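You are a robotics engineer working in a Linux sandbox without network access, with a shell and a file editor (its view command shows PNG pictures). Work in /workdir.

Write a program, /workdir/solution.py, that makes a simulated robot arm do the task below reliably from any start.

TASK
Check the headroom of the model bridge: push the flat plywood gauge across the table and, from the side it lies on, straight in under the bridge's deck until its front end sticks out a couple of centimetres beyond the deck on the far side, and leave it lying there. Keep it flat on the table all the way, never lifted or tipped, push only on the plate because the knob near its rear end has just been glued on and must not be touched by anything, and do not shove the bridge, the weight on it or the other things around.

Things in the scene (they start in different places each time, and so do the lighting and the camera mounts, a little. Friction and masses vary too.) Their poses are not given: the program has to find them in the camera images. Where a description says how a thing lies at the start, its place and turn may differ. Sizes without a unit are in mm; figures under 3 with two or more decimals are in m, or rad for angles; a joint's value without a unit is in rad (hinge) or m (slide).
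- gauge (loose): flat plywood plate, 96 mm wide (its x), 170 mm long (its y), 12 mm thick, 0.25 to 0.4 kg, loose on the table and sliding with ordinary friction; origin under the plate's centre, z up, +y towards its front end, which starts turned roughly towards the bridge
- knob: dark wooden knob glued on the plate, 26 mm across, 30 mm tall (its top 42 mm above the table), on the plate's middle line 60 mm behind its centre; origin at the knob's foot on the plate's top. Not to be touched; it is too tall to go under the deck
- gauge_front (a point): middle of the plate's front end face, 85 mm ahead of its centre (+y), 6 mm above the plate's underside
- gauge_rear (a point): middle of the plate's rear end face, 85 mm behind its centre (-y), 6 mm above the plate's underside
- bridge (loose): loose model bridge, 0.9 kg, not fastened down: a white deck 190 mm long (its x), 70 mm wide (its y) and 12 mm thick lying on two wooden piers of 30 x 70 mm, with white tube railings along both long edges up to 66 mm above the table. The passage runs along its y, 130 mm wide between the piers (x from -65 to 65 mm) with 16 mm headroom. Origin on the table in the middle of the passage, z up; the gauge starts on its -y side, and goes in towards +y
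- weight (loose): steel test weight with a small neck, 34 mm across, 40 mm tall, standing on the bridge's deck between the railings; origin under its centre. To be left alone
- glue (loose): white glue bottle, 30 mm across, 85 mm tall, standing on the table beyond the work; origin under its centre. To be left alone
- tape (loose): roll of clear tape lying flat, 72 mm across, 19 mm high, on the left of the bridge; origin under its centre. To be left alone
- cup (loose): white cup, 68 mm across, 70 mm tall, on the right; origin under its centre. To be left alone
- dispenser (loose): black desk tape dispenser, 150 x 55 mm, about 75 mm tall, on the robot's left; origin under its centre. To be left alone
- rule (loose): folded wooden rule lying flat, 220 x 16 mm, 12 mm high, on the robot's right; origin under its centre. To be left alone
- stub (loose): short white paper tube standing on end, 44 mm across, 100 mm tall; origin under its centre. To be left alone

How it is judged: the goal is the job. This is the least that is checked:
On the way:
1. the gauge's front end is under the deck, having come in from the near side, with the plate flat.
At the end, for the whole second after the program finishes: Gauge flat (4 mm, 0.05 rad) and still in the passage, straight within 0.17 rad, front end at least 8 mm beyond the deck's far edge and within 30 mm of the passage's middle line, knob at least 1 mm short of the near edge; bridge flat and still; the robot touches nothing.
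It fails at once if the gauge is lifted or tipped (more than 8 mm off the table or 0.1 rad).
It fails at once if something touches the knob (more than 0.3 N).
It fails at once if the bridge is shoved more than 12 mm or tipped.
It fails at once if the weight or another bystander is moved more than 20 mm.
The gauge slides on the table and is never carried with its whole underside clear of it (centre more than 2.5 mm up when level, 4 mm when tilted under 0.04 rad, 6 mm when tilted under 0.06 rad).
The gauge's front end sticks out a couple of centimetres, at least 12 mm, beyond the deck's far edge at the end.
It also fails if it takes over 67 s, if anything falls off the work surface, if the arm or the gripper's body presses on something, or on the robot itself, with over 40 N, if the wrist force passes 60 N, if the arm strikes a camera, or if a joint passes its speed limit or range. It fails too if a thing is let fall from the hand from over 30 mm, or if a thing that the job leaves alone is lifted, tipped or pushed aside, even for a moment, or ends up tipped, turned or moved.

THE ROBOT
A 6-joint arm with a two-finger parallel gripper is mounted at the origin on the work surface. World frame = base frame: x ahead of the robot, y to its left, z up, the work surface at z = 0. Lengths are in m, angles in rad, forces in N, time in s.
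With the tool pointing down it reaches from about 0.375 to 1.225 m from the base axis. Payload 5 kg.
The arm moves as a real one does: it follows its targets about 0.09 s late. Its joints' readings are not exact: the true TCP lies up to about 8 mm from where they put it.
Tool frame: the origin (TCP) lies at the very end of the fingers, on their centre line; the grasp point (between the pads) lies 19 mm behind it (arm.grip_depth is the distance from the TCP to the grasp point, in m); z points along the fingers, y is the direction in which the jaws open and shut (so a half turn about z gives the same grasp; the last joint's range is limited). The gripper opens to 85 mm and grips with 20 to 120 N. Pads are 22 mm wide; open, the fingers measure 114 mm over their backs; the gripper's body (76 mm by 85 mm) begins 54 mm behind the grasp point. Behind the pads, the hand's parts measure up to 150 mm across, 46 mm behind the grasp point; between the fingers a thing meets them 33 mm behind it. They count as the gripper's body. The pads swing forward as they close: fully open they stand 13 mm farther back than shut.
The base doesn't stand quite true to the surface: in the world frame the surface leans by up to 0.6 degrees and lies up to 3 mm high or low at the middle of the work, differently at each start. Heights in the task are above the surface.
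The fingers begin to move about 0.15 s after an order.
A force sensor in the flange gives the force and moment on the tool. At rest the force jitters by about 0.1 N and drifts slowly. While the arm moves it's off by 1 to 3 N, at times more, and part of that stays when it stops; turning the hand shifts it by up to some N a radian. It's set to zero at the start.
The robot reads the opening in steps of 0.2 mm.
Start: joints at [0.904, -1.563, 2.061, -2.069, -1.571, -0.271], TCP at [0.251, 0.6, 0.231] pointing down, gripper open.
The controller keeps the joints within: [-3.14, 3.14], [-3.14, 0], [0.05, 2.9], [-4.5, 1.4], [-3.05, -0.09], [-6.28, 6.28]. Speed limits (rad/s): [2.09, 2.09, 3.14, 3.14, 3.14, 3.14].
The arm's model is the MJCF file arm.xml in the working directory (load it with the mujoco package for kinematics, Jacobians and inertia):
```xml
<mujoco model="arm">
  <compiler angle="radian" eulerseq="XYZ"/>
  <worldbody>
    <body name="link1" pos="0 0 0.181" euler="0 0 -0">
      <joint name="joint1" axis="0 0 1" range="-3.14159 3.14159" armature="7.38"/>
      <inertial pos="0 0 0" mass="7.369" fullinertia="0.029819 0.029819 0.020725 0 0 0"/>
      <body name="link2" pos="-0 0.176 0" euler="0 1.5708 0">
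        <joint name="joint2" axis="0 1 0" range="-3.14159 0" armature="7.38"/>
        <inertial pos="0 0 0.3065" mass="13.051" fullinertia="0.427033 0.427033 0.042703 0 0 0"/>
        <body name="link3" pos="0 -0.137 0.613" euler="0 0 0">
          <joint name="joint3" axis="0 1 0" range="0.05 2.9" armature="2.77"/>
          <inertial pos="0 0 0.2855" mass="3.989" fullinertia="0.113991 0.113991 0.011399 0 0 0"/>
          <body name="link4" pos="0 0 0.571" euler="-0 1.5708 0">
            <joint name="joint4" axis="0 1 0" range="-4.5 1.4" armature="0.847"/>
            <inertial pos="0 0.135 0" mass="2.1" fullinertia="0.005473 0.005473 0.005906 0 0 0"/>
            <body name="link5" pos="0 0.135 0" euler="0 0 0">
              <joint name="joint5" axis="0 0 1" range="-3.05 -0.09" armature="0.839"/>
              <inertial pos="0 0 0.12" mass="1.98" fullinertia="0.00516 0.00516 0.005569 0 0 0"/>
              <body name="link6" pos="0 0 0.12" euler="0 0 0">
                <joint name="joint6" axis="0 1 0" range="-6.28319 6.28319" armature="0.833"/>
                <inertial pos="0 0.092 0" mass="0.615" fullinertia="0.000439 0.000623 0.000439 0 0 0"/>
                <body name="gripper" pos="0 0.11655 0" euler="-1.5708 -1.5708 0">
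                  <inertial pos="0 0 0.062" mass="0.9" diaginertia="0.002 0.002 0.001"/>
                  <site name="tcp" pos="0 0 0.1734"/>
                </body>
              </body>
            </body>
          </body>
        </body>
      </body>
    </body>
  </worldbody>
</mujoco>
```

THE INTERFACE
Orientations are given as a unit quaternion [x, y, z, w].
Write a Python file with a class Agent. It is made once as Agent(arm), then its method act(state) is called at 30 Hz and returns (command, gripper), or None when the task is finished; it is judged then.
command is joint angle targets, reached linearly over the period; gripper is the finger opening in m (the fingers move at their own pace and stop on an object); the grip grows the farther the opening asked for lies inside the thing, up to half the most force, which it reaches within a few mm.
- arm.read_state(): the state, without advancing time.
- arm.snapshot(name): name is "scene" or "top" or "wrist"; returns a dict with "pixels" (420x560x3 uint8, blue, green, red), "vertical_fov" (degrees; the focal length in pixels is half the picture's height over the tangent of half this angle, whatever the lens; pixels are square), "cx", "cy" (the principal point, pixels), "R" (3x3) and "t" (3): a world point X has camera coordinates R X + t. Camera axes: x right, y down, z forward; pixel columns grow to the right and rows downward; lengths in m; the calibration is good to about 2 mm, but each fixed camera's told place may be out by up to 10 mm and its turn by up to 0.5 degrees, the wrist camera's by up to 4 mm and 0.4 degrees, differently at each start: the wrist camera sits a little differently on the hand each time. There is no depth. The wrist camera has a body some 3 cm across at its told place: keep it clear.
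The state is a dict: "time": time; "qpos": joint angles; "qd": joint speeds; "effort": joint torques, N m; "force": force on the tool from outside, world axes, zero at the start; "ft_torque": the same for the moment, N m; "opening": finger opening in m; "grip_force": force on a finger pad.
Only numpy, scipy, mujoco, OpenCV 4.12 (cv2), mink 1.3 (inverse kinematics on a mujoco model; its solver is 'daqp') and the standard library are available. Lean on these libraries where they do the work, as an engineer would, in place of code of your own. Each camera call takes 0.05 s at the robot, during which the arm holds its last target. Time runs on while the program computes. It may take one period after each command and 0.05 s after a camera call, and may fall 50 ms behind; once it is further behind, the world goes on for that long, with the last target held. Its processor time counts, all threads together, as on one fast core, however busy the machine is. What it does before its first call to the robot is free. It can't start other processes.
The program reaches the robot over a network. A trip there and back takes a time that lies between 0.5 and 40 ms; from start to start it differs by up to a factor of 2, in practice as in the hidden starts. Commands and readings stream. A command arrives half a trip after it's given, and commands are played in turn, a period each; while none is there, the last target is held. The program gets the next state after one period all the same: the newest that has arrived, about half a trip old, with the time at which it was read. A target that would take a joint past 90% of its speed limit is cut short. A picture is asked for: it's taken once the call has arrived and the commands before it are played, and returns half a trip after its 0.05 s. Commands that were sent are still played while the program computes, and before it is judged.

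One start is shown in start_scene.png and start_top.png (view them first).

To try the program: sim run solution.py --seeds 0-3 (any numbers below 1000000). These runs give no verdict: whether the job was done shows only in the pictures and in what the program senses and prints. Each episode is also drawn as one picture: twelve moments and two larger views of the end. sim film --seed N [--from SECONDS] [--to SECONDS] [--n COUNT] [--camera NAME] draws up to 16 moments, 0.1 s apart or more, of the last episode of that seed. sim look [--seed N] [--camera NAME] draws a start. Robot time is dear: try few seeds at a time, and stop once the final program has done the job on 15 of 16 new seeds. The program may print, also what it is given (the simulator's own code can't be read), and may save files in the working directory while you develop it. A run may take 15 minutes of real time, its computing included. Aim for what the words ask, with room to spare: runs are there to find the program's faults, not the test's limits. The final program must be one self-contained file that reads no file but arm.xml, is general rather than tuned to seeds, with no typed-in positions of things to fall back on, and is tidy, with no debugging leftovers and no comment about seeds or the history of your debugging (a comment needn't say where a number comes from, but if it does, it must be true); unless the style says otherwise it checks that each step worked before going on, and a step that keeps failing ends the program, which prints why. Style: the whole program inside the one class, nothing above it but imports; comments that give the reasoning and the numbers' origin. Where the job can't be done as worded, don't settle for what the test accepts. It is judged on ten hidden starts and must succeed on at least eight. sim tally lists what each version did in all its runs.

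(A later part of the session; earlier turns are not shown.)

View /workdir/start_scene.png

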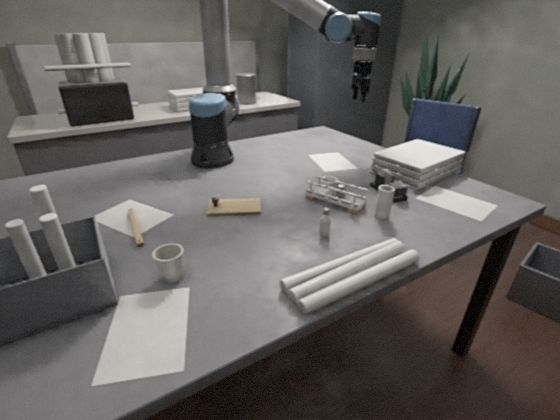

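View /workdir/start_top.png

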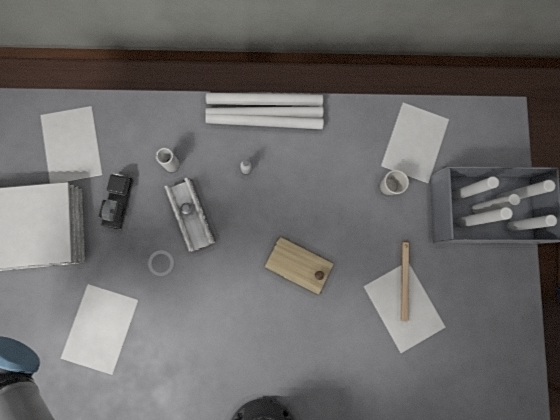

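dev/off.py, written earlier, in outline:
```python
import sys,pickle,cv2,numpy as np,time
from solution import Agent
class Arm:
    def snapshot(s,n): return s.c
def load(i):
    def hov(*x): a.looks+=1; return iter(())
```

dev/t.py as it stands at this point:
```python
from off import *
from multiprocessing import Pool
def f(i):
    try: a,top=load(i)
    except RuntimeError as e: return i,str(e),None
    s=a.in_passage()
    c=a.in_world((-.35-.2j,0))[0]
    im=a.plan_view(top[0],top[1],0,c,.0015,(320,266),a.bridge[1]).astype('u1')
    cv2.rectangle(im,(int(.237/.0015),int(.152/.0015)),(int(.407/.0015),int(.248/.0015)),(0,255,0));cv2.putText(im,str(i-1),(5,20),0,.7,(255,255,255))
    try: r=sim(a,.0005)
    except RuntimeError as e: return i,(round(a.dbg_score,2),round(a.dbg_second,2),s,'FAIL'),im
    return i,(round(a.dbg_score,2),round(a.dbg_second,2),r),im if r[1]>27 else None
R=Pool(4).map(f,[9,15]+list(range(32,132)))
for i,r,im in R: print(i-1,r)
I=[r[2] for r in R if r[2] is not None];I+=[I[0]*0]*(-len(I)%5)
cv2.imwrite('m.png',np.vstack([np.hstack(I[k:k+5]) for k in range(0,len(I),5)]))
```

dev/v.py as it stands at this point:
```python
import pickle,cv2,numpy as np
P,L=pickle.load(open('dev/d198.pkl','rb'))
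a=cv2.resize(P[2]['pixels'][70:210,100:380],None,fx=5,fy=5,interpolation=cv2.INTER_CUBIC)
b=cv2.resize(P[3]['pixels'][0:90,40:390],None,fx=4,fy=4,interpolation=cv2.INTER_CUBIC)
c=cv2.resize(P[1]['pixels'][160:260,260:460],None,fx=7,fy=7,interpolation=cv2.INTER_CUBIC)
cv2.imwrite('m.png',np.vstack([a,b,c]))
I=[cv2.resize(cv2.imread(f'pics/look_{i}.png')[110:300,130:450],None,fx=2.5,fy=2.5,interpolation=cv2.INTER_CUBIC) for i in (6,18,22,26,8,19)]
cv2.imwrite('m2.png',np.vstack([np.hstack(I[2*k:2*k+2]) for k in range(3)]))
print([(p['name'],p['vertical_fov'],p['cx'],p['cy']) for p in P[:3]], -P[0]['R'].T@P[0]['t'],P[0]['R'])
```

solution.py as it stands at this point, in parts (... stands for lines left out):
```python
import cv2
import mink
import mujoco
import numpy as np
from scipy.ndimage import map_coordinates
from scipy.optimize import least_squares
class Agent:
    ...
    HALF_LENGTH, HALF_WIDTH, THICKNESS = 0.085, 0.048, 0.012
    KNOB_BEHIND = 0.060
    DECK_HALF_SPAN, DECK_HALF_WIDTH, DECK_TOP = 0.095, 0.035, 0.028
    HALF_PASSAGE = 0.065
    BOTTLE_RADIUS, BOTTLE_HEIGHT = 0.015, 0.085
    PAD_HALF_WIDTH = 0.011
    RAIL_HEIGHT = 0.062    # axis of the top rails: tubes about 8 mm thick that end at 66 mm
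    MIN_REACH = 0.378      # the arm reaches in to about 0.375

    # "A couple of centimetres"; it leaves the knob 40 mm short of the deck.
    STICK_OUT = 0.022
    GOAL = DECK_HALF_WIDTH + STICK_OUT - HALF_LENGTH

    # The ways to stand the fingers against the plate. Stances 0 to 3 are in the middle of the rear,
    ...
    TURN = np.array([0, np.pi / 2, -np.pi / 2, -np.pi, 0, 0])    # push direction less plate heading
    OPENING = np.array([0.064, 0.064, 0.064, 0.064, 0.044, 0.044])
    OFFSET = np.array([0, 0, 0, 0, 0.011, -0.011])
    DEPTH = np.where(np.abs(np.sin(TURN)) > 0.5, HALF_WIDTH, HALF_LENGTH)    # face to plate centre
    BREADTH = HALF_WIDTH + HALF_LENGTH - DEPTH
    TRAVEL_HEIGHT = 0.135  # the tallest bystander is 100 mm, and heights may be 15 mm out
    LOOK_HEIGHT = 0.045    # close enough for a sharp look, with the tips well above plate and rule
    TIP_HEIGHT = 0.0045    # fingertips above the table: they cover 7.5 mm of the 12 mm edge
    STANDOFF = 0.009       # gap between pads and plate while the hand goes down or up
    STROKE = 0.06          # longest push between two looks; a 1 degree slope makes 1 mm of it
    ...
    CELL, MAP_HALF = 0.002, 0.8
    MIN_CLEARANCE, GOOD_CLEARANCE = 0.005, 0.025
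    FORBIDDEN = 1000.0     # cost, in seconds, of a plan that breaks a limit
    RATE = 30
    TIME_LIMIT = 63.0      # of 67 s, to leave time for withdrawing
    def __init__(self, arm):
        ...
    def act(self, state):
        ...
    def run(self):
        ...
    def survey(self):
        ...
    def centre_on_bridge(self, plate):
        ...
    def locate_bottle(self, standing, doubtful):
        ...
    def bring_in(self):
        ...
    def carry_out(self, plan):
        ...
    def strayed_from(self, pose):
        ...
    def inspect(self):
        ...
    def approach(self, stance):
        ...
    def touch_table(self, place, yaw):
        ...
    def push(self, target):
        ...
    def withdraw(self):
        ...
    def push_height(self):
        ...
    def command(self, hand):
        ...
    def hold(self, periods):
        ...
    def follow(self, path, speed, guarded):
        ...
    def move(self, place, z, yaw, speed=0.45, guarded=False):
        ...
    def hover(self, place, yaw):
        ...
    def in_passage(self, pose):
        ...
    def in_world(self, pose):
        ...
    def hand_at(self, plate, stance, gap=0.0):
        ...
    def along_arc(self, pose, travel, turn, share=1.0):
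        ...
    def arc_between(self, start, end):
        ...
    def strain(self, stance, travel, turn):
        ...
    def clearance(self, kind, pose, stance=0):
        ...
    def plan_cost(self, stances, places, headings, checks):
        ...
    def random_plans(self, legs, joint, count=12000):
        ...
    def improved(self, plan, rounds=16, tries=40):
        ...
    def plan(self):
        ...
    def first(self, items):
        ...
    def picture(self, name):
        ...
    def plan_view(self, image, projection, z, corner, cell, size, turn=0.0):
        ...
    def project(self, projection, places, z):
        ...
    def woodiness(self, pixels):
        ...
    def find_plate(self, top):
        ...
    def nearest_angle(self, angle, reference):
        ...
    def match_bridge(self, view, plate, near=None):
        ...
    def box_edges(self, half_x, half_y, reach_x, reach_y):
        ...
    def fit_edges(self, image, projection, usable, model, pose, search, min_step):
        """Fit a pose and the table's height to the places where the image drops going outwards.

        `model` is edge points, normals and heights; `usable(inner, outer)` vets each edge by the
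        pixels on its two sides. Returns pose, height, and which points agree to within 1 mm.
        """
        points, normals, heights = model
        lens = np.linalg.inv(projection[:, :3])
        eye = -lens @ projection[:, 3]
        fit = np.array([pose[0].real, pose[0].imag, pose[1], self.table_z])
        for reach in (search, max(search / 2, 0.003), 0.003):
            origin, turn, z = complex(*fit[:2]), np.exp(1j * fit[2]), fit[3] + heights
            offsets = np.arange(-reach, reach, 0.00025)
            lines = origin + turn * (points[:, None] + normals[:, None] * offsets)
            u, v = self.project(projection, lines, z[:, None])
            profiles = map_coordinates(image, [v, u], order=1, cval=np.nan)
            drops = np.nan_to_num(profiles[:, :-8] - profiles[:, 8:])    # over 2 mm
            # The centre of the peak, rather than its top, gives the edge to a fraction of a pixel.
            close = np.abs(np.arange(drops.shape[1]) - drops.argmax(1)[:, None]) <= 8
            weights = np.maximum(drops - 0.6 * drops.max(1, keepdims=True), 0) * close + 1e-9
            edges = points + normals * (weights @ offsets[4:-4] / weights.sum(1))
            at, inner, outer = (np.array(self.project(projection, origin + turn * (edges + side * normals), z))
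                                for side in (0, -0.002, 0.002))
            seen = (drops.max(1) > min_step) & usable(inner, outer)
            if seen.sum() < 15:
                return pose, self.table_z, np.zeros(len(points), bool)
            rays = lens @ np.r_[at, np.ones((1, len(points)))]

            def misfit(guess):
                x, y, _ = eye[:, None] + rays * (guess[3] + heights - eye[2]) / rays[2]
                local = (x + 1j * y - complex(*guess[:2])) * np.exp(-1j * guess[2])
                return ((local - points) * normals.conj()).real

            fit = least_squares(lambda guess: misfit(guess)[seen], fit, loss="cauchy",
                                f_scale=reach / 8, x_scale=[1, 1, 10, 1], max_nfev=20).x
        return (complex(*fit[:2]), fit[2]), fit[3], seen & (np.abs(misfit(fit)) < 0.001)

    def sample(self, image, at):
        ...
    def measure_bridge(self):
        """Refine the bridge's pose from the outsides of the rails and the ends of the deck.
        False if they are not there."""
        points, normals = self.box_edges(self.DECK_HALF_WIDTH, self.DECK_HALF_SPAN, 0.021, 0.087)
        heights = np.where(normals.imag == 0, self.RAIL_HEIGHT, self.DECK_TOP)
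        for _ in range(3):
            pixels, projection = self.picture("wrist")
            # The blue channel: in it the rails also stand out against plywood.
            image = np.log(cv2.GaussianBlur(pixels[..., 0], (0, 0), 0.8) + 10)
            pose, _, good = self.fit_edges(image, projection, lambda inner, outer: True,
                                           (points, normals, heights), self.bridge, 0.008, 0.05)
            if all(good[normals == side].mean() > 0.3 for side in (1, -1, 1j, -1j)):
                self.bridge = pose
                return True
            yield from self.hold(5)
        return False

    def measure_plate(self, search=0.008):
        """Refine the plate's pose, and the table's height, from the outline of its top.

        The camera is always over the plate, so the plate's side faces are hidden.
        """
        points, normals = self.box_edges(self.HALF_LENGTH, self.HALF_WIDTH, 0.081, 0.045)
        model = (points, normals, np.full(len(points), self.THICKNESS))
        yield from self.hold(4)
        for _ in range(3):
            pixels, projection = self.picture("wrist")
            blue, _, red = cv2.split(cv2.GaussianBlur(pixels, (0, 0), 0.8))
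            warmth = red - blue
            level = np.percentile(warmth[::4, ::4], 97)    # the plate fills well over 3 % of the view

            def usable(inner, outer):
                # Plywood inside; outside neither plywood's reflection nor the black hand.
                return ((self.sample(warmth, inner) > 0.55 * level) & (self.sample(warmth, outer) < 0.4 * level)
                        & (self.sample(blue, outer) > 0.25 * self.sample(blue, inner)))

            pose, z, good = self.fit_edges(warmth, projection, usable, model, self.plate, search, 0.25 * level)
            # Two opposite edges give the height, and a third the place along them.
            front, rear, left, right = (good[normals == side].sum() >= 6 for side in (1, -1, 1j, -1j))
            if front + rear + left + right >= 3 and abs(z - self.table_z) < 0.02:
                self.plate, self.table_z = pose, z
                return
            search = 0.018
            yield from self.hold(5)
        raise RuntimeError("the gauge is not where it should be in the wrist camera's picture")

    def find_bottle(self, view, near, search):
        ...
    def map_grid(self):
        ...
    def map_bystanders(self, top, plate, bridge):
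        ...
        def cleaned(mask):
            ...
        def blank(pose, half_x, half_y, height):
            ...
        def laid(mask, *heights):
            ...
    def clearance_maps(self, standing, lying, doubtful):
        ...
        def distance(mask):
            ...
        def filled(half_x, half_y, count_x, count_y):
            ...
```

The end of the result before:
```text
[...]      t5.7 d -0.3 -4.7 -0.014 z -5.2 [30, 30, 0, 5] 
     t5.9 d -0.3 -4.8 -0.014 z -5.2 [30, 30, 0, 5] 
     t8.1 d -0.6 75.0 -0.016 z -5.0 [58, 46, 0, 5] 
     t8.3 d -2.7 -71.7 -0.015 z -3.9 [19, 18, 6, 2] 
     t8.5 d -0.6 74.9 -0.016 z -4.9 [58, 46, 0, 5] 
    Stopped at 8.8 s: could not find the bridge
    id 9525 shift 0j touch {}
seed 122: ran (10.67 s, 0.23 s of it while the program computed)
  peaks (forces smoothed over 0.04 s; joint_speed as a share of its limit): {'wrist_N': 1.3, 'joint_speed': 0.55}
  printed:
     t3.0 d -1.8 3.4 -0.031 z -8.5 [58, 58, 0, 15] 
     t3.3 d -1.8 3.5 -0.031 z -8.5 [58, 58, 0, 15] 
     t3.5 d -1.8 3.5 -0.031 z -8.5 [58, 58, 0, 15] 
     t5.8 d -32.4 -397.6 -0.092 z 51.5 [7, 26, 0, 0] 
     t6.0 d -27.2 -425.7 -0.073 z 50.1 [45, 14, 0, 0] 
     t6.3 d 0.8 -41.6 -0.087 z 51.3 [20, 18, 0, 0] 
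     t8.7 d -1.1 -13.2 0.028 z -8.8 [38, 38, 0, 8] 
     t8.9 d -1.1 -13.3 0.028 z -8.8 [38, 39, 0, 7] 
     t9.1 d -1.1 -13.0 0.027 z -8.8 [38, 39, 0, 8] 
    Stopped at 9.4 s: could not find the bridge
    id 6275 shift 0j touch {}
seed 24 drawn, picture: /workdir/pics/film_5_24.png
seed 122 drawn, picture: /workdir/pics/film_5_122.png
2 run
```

```bash
cd /workdir; cat > dev/show.py <<'E'
import sys,pickle,cv2,numpy as np
def draw(c):
    im=c['pixels'].copy()
    for P,(pts,n,h),(pose,z,good) in c.get('fits',[]):
        w=pose[0]+np.exp(1j*pose[1])*pts;u,v,k=P@np.array([w.real,w.imag,z+h,h*0+1])
        for x,y,g in zip(u/k,v/k,good): cv2.circle(im,(int(round(x)),int(round(y))),1,(0,255,0) if g else (0,0,255),-1)
    return im
I=[]
for a in sys.argv[1:]:
    i,ks=a.split(':');P,L=pickle.load(open(f'dev/r{i}.pkl','rb'));I+=[draw(P[int(k)]) for k in ks.split(',')]
I+=[I[0]*0]*(-len(I)%3)
cv2.imwrite('m.png',np.vstack([np.hstack(I[k:k+3]) for k in range(0,len(I),3)]))
E
python dev/show.py 9525:1,2,6 6275:1,2,10
```

View /workdir/m.png

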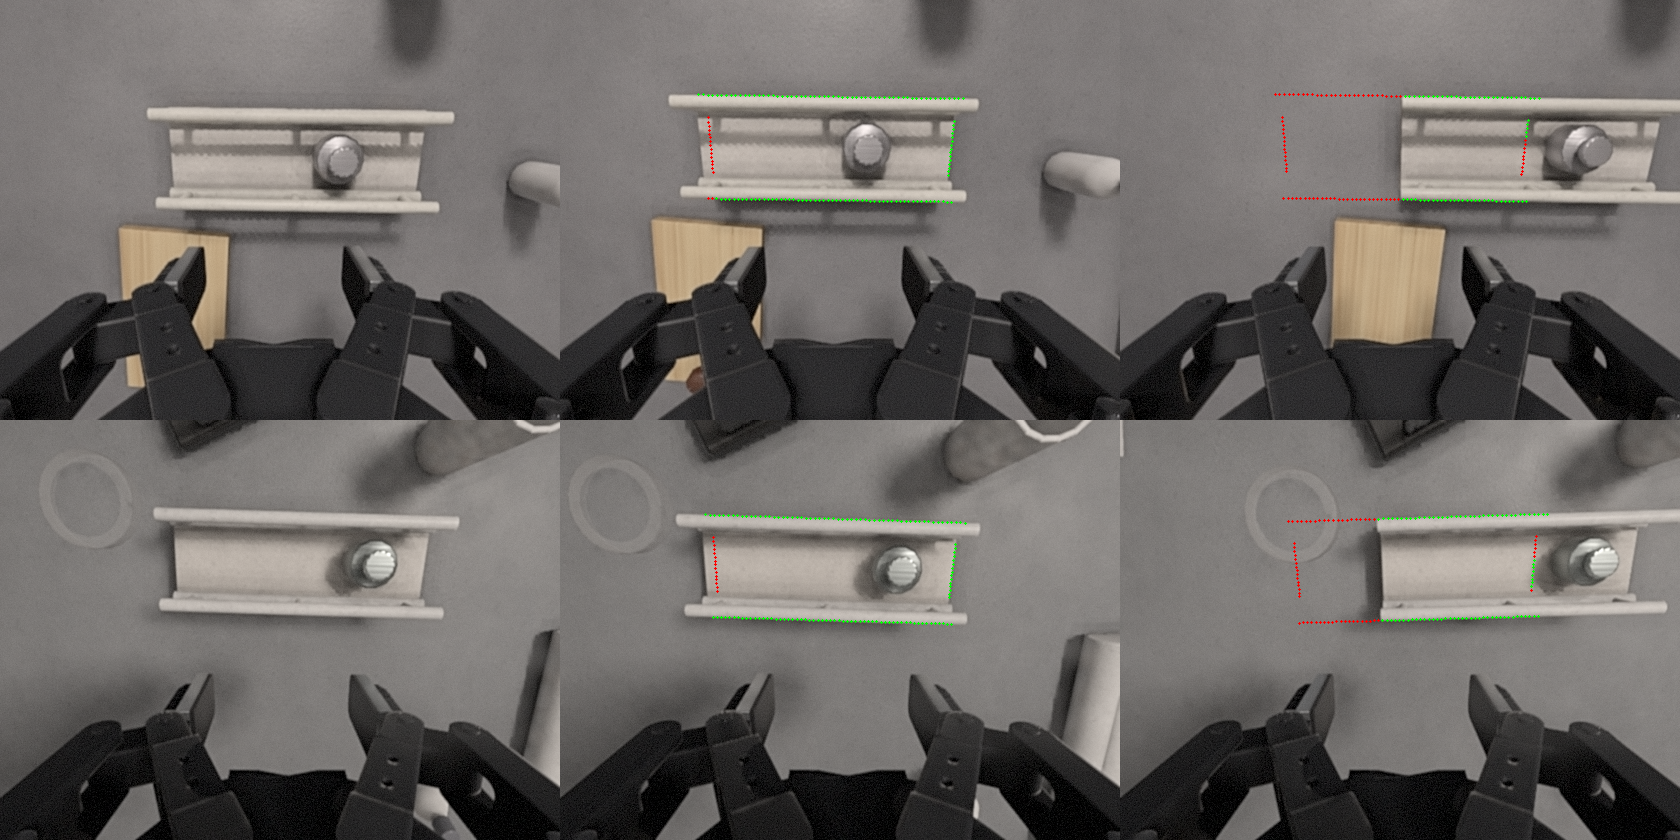

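```bash
cd /workdir; cat > dev/t.py <<'E'
from off import *
for i in (9525,6275):
    P,L=pickle.load(open(f'dev/r{i}.pkl','rb'));arm.c=P[2];a=Agent(arm);a.hand=np.zeros(4);px,pr=a.picture('wrist');pose=P[2]['fits'][0][2][0]
    im=np.log(cv2.GaussianBlur(px[...,0],(0,0),.8)+10)
    for w in (.032,.033,.0335,.034):
        pts,n=a.box_edges(w,.095,.021,.087);h=np.where(n.imag==0,.062,.028)
        r=a.fit_edges(im,pr,lambda *x:True,(pts,n,h),pose,.014,.05);print(i,w,np.round(r[0],4),r[1],[r[2][n==k].sum() for k in (1,-1,1j,-1j)])
    pts,n=a.box_edges(.033,.095,.021,.087);r=a.fit_edges(im,pr,lambda *x:True,(pts,n,h),pose,.014,.05)
    for z in (.062,):
      o=a.plan_view(px.mean(2),pr,r[1]+z,r[0][0]+np.exp(1j*r[0][1])*(-.04-.11j),.001,(81,221),r[0][1])
      print(o[30:100].mean(0).round()[:18],o[30:100].mean(0).round()[-18:],o[:18,11].round(),o[-18:,11].round(),sep='\n')
E
python dev/t.py
```

```text
9525 0.032 [0.608+0.095j 1.366+0.j   ] 0.013994517579119197 [58, 52, 0, 14]
9525 0.033 [0.61 +0.094j 1.366+0.j   ] 0.00709513089086447 [58, 54, 7, 14]
9525 0.0335 [0.611+0.094j 1.366+0.j   ] 0.005137595065658752 [58, 54, 14, 14]
9525 0.034 [0.612+0.093j 1.366+0.j   ] 0.0017353553389674453 [58, 54, 0, 14]
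[ 77.  71.  68.  65.  62.  57.  69. 116. 159. 179. 189. 196. 200. 197. 188. 164. 149. 154.]
[ 88. 100. 112. 133. 160. 177. 190. 202. 203. 199. 165. 114. 117. 120. 120. 122. 123. 123.]
[121. 118. 118. 123. 120. 120. 121. 119. 119. 121. 120. 120. 115. 113. 165. 202. 200. 196.]
[194. 194. 197. 179. 130. 120. 126. 125. 124. 127. 126. 124. 124. 128. 126. 129. 130. 130.]
6275 0.032 [0.652+0.236j 1.492+0.j   ] 0.010541609849262043 [58, 58, 0, 15]
6275 0.033 [0.654+0.236j 1.492+0.j   ] 0.003276901247167833 [58, 58, 15, 15]
6275 0.0335 [0.654+0.236j 1.492+0.j   ] 0.0021104625345739485 [58, 58, 15, 15]
6275 0.034 [0.653+0.235j 1.492+0.j   ] -0.0018497780601262487 [58, 58, 15, 0]
[110. 108. 107. 105. 103.  99. 110. 149. 177. 186. 191. 192. 189. 182. 169. 153. 154. 159.]
[ 84. 100. 121. 155. 175. 185. 192. 194. 190. 184. 158. 119. 119. 120. 119. 119. 118. 117.]
[128. 134. 133. 133. 132. 134. 133. 130. 131. 136. 135. 131. 126. 138. 186. 195. 197. 194.]
[188. 186. 184. 188. 170. 124. 111. 114. 116. 119. 117. 119. 121. 123. 124. 125. 124. 127.]
```

```bash
cd /workdir; python - <<'E'
s=open('solution.py').read()
def rep(a,b):
    global s
    assert s.count(a)==1,a
    s=s.replace(a,b)
rep("    MIN_REACH =","    RAIL_OUTSIDE = 0.0333  # the top rails' outer sides, measured in wrist pictures\n    MIN_REACH =")
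rep("self.box_edges(self.DECK_HALF_WIDTH, self.DECK_HALF_SPAN, 0.021","self.box_edges(self.RAIL_OUTSIDE, self.DECK_HALF_SPAN, 0.021")
rep("self.bridge, 0.008, 0.05)","self.bridge, 0.012, 0.05)")
rep("f_scale=reach / 8","f_scale=reach / 4")
open('solution.py','w').write(s)
E
cat solution.py dev/tail.py > dev/dbg.py; sim run dev/dbg.py --seeds 24,122
```

```text
seed 24: ran (6.97 s, 0.29 s of it while the program computed)
  peaks (forces smoothed over 0.04 s; joint_speed as a share of its limit): {'wrist_N': 1.14, 'joint_speed': 0.64}
  printed:
     t3.3 d 0.2 9.7 -0.015 z 5.7 [58, 54, 14, 14] 
     t5.0 d 1.7 7.6 -0.022 z 3.9 [31, 25, 55, 55] 
     t5.2 d 1.7 7.6 -0.022 z 3.9 [31, 25, 55, 55] 
     t5.4 d 1.7 7.6 -0.022 z 3.9 [31, 25, 55, 55] 
    Stopped at 5.7 s: the gauge is not where it should be in the wrist camera's picture
    id 9525 shift 0j touch {}
seed 122: ran (6.63 s, 0.23 s of it while the program computed)
  peaks (forces smoothed over 0.04 s; joint_speed as a share of its limit): {'wrist_N': 1.89, 'joint_speed': 0.64}
  printed:
     t3.0 d -0.7 7.6 -0.031 z 2.6 [58, 58, 15, 15] 
     t4.6 d -2.0 1.6 -0.014 z 3.9 [31, 26, 55, 55] 
     t4.9 d -2.0 1.6 -0.014 z 3.9 [31, 26, 55, 55] 
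     t5.1 d -2.0 1.6 -0.014 z 3.9 [31, 25, 55, 55] 
    Stopped at 5.3 s: the gauge is not where it should be in the wrist camera's picture
    id 6275 shift 0j touch {}
seed 24 drawn, picture: /workdir/pics/film_7_24.png
seed 122 drawn, picture: /workdir/pics/film_7_122.png
2 run
```

```bash
cd /workdir; python - <<'E'
s=open('solution.py').read()
def rep(a,b):
    global s
    assert s.count(a)==1,a
    s=s.replace(a,b)
rep("front, rear, left, right = (good[normals == side].sum() >= 6 for side in (1, -1, 1j, -1j))","sides = sum(good[normals == side].sum() >= 5 for side in (1, -1, 1j, -1j))")
rep("if front + rear + left + right >= 3","if sides >= 3")
open('solution.py','w').write(s)
E
cat solution.py dev/tail.py > dev/dbg.py; sim run dev/dbg.py --seeds 24,122
```

```text
seed 24: ran (29.25 s, 0.51 s of it while the program computed)
  peaks (forces smoothed over 0.04 s; joint_speed as a share of its limit): {'wrist_N': 9.1, 'joint_speed': 0.64}
  printed:
     t3.3 d 0.2 9.7 -0.015 z 5.7 [58, 54, 14, 14] 
     t5.0 d 1.7 7.6 -0.022 z 3.9 [31, 25, 55, 55] 
     t6.7 d 6.5 0.7 0.000 z 3.9 [31, 24, 55, 55] 
    t6.7 plan [2 5] [-0.155+0.109j -0.152+0.008j -0.028+0.j   ] [-0.067 -0.088 -0.   ]
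     t9.2 d 0.2 0.3 -0.000 z 3.6 [31, 24, 55, 55] 
     t13.4 d -0.3 0.1 0.003 z 3.1 [29, 20, 55, 0] 
     t14.9 d 0.3 0.1 0.005 z 3.7 [31, 22, 42, 0] gap 0.3 -0.2
     t16.1 d -0.0 0.3 0.005 z 4.3 [31, 22, 43, 0] gap 0.3 -0.2
     t19.5 d -1.1 0.1 -0.005 z 3.4 [0, 25, 34, 34] 
     t22.4 d -0.0 0.1 -0.000 z 3.0 [0, 8, 29, 29] 
     t23.8 d -0.1 -0.0 0.001 z 3.5 [0, 11, 32, 32] gap -0.1 -0.1
     t24.7 d 0.0 0.1 0.001 z 4.0 [0, 13, 32, 32] gap -0.1 -0.1
     t25.7 d -0.1 -0.0 -0.001 z 4.4 [0, 16, 21, 24] gap -0.2 -0.0
     t27.7 d 0.2 0.0 0.000 z 5.3 [58, 54, 14, 14] 
     t27.9 d 1.2 0.1 0.003 z 6.0 [31, 20, 19, 19] 
    At 27.9 s the gauge sticks out 23.0 mm, 0.4 mm off the middle, turned 0.001 rad; the bridge is within 0.2 mm of where it was.
    id 9525 shift (-2.9-3.5j) touch {0.064: -0.006320000000000002, 0.044: -0.0012533333333333376}
seed 122: ran (25.57 s, 0.41 s of it while the program computed)
  peaks (forces smoothed over 0.04 s; joint_speed as a share of its limit): {'wrist_N': 7.5, 'joint_speed': 0.64}
  printed:
     t3.0 d -0.7 7.6 -0.031 z 2.6 [58, 58, 15, 15] 
     t4.6 d -2.0 1.6 -0.014 z 3.9 [31, 26, 55, 55] 
     t6.4 d -1.8 0.5 -0.000 z 4.1 [31, 23, 55, 55] 
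    bottle (0.77+0.04j) (0.7703+0.0399j)
    bottle (0.77+0.04j) (0.7703+0.0399j)
    t8.1 plan [5 5 5] [-0.389+0.009j -0.312-0.027j -0.148-0.004j -0.028+0.001j] [-0.464 -0.115  0.027 -0.001]
     t10.4 d -0.5 -0.2 -0.001 z 2.9 [0, 30, 35, 35] 
     t12.8 d -0.1 0.1 -0.001 z 2.7 [0, 26, 30, 30] 
     t14.3 d -0.4 -0.3 -0.006 z 2.8 [0, 22, 33, 33] gap -0.5 0.2
     t15.5 d 0.1 -0.5 -0.006 z 2.8 [0, 21, 33, 33] gap -0.5 0.3
     t16.7 d 0.1 -0.6 -0.006 z 2.6 [0, 21, 33, 33] gap -0.4 0.3
     t17.9 d 0.1 -0.6 -0.006 z 2.4 [0, 23, 33, 33] gap -0.4 0.3
     t19.1 d 0.1 -0.6 -0.006 z 2.2 [0, 26, 33, 33] gap -0.4 0.3
     t20.1 d 0.0 -0.6 -0.005 z 2.1 [0, 25, 33, 33] gap -0.4 0.2
     t21.1 d 0.1 -0.5 -0.005 z 2.1 [0, 26, 33, 33] gap -0.3 0.2
     t22.0 d 0.1 -0.6 -0.007 z 2.1 [0, 27, 23, 23] gap -0.4 0.3
     t24.0 d -0.0 0.0 -0.000 z 2.8 [58, 58, 15, 15] 
     t24.2 d 0.9 0.4 0.001 z 3.2 [31, 19, 20, 21] 
    At 24.2 s the gauge sticks out 23.0 mm, 0.1 mm off the middle, turned -0.006 rad; the bridge is within 0.0 mm of where it was.
    id 6275 shift (1.2+0.7j) touch {0.044: 0.0008799999999999975}
seed 24 drawn, picture: /workdir/pics/film_9_24.png
seed 122 drawn, picture: /workdir/pics/film_9_122.png
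2 run
```

```bash
cd /workdir; python dev/show.py 9525:6,8,11,13,15 6275:5,6,9,16
```

View /workdir/m.png

View /workdir/pics/film_9_24.png

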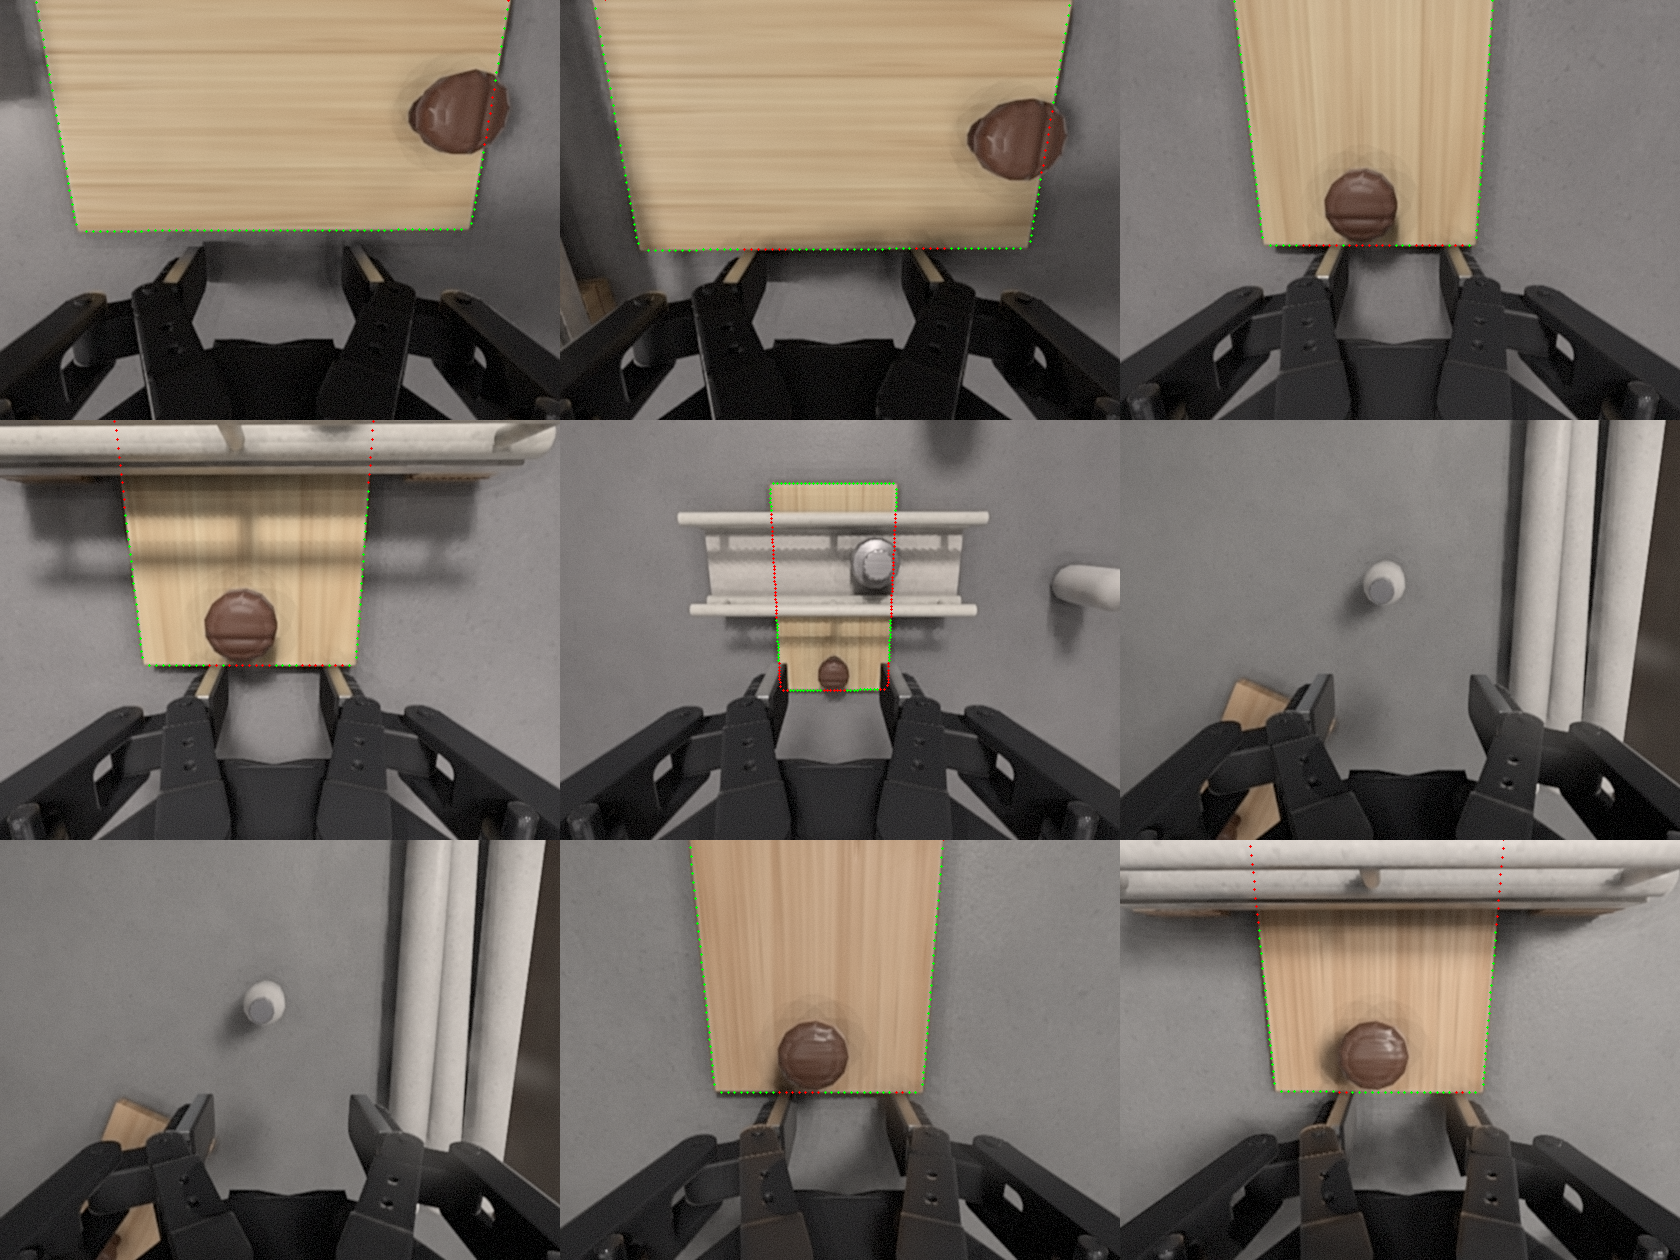

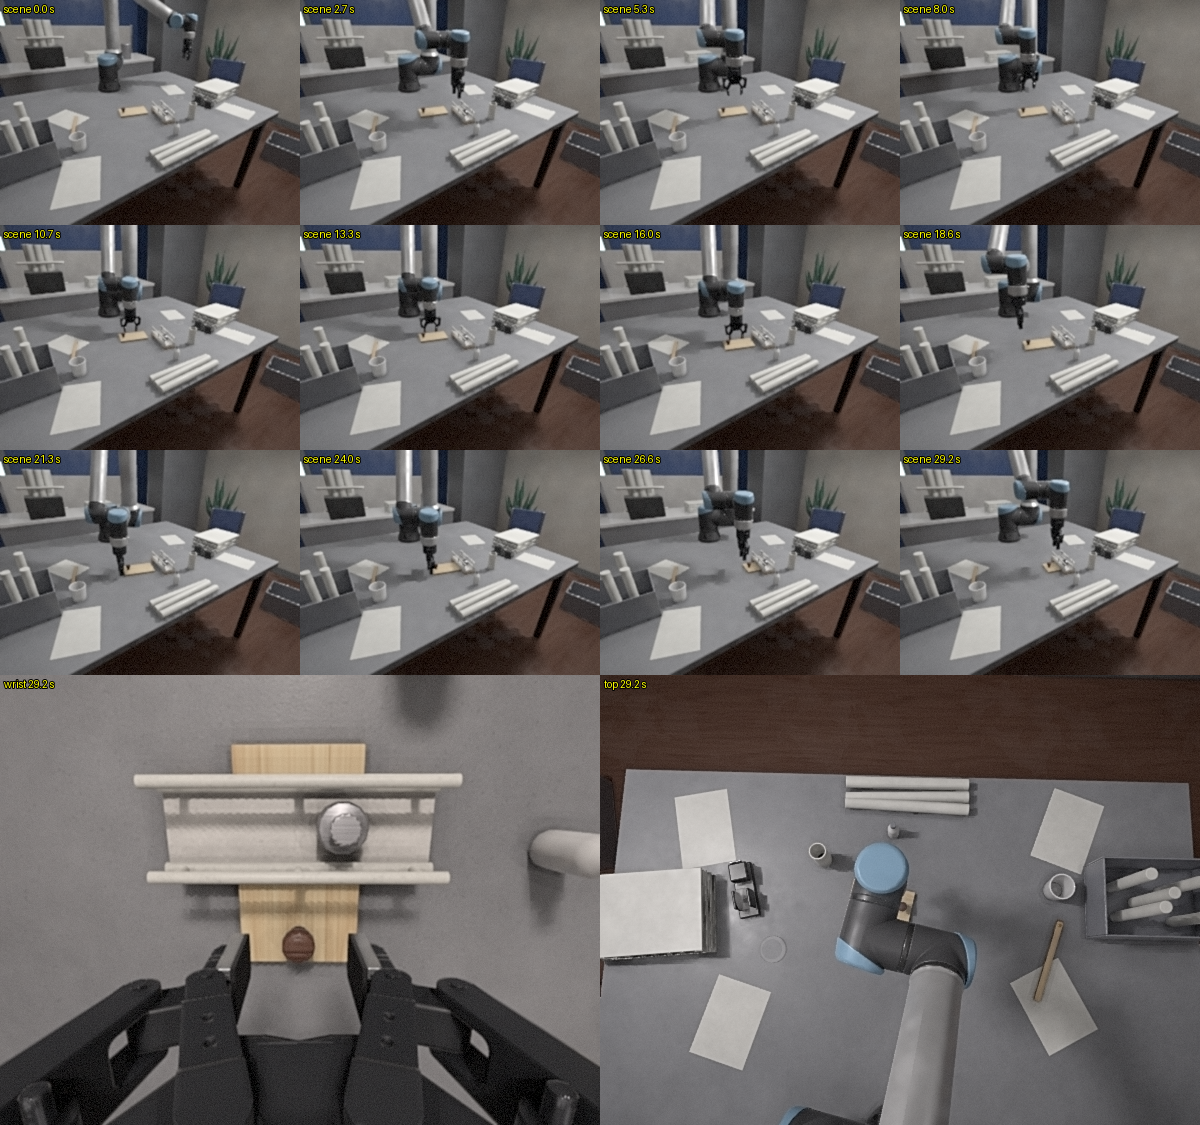

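```bash
cd /workdir; cat > dev/b.py <<'E'
from off import *
def bottle_scores(a,view,corner,cell,size):
    pixels,projection=view
    image=np.log(cv2.GaussianBlur(pixels.mean(2),(0,0),.6)+10)
    def rim(z,radius,arcs):
        p=a.plan_view(image,projection,a.table_z+z,corner,cell,size)
        out=[]
        for ang in np.arange(16)*np.pi/8:
            s=[cv2.warpAffine(p,np.float32([[1,0,r/cell*np.cos(ang)],[0,1,r/cell*np.sin(ang)]]),size,flags=cv2.INTER_LINEAR|cv2.WARP_INVERSE_MAP,borderMode=cv2.BORDER_REPLICATE) for r in (radius-.003,radius+.003)]
            out.append(s[0]-s[1])
        return np.array(out)
    cap=np.clip(-rim(.083,.008,0),-.15,.15).mean(0)
    body=np.clip(rim(.055,.015,0),-.15,.15).mean(0)
    return cap,body
def g(i):
    a=Agent(arm);a.hand=np.zeros(4);arm.c=dict(P[0],pixels=cv2.imread(f'pics/look_{i}.png'));top=a.picture('top')
    corner=.3-.45j;cap,body=bottle_scores(a,top,corner,.002,(330,450))
    sc=np.minimum(cap,body)+.5*(cap+body);r,c=np.mgrid[:450,:330];pl=corner+.002*(c+1j*r);out=[];crops=[]
    for k in range(4):
        b=sc.argmax();out.append((pl.flat[b],sc.flat[b]));sc[abs(pl-pl.flat[b])<.05]=-9
    ok=[k for k,(p,s) in enumerate(out) if .69<p.real<.9 and -.05<p.imag<.17]
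    p=out[ok[0] if ok else 0][0];u,v=a.project(top[1],np.array(p),.05)
    im=cv2.resize(cv2.getRectSubPix(top[0],(40,40),(float(u),float(v))),None,fx=3,fy=3).astype('u1');cv2.putText(im,f'{i-1} {ok[:1]} {out[ok[0] if ok else 0][1]:.2f}',(0,12),0,.4,(0,255,255))
    return im
if __name__=='__main__':
    from multiprocessing import Pool
    I=Pool(4).map(g,[1,2,3,4,5,6]+list(range(8,132)))
    cv2.imwrite('m.png',np.vstack([np.hstack(I[k:k+13]) for k in range(0,130,13)]))
    for i,k in ((6275,5),):
        Q,L=pickle.load(open(f'dev/r{i}.pkl','rb'));a=Agent(arm);pr,near,a.table_z=Q[k]['bottle']
        cap,body=bottle_scores(a,(Q[k]['pixels'].astype('f4'),pr),near-.04-.04j,.001,(81,81))
        for x in (cap,body,cap+body): print(x.max(),np.unravel_index(x.argmax(),x.shape))
E
OMP_NUM_THREADS=1 python dev/b.py
```

View /workdir/m.png

```text
0.15 (24, 13)
0.13681683 (32, 30)
0.21245354 (34, 30)
```

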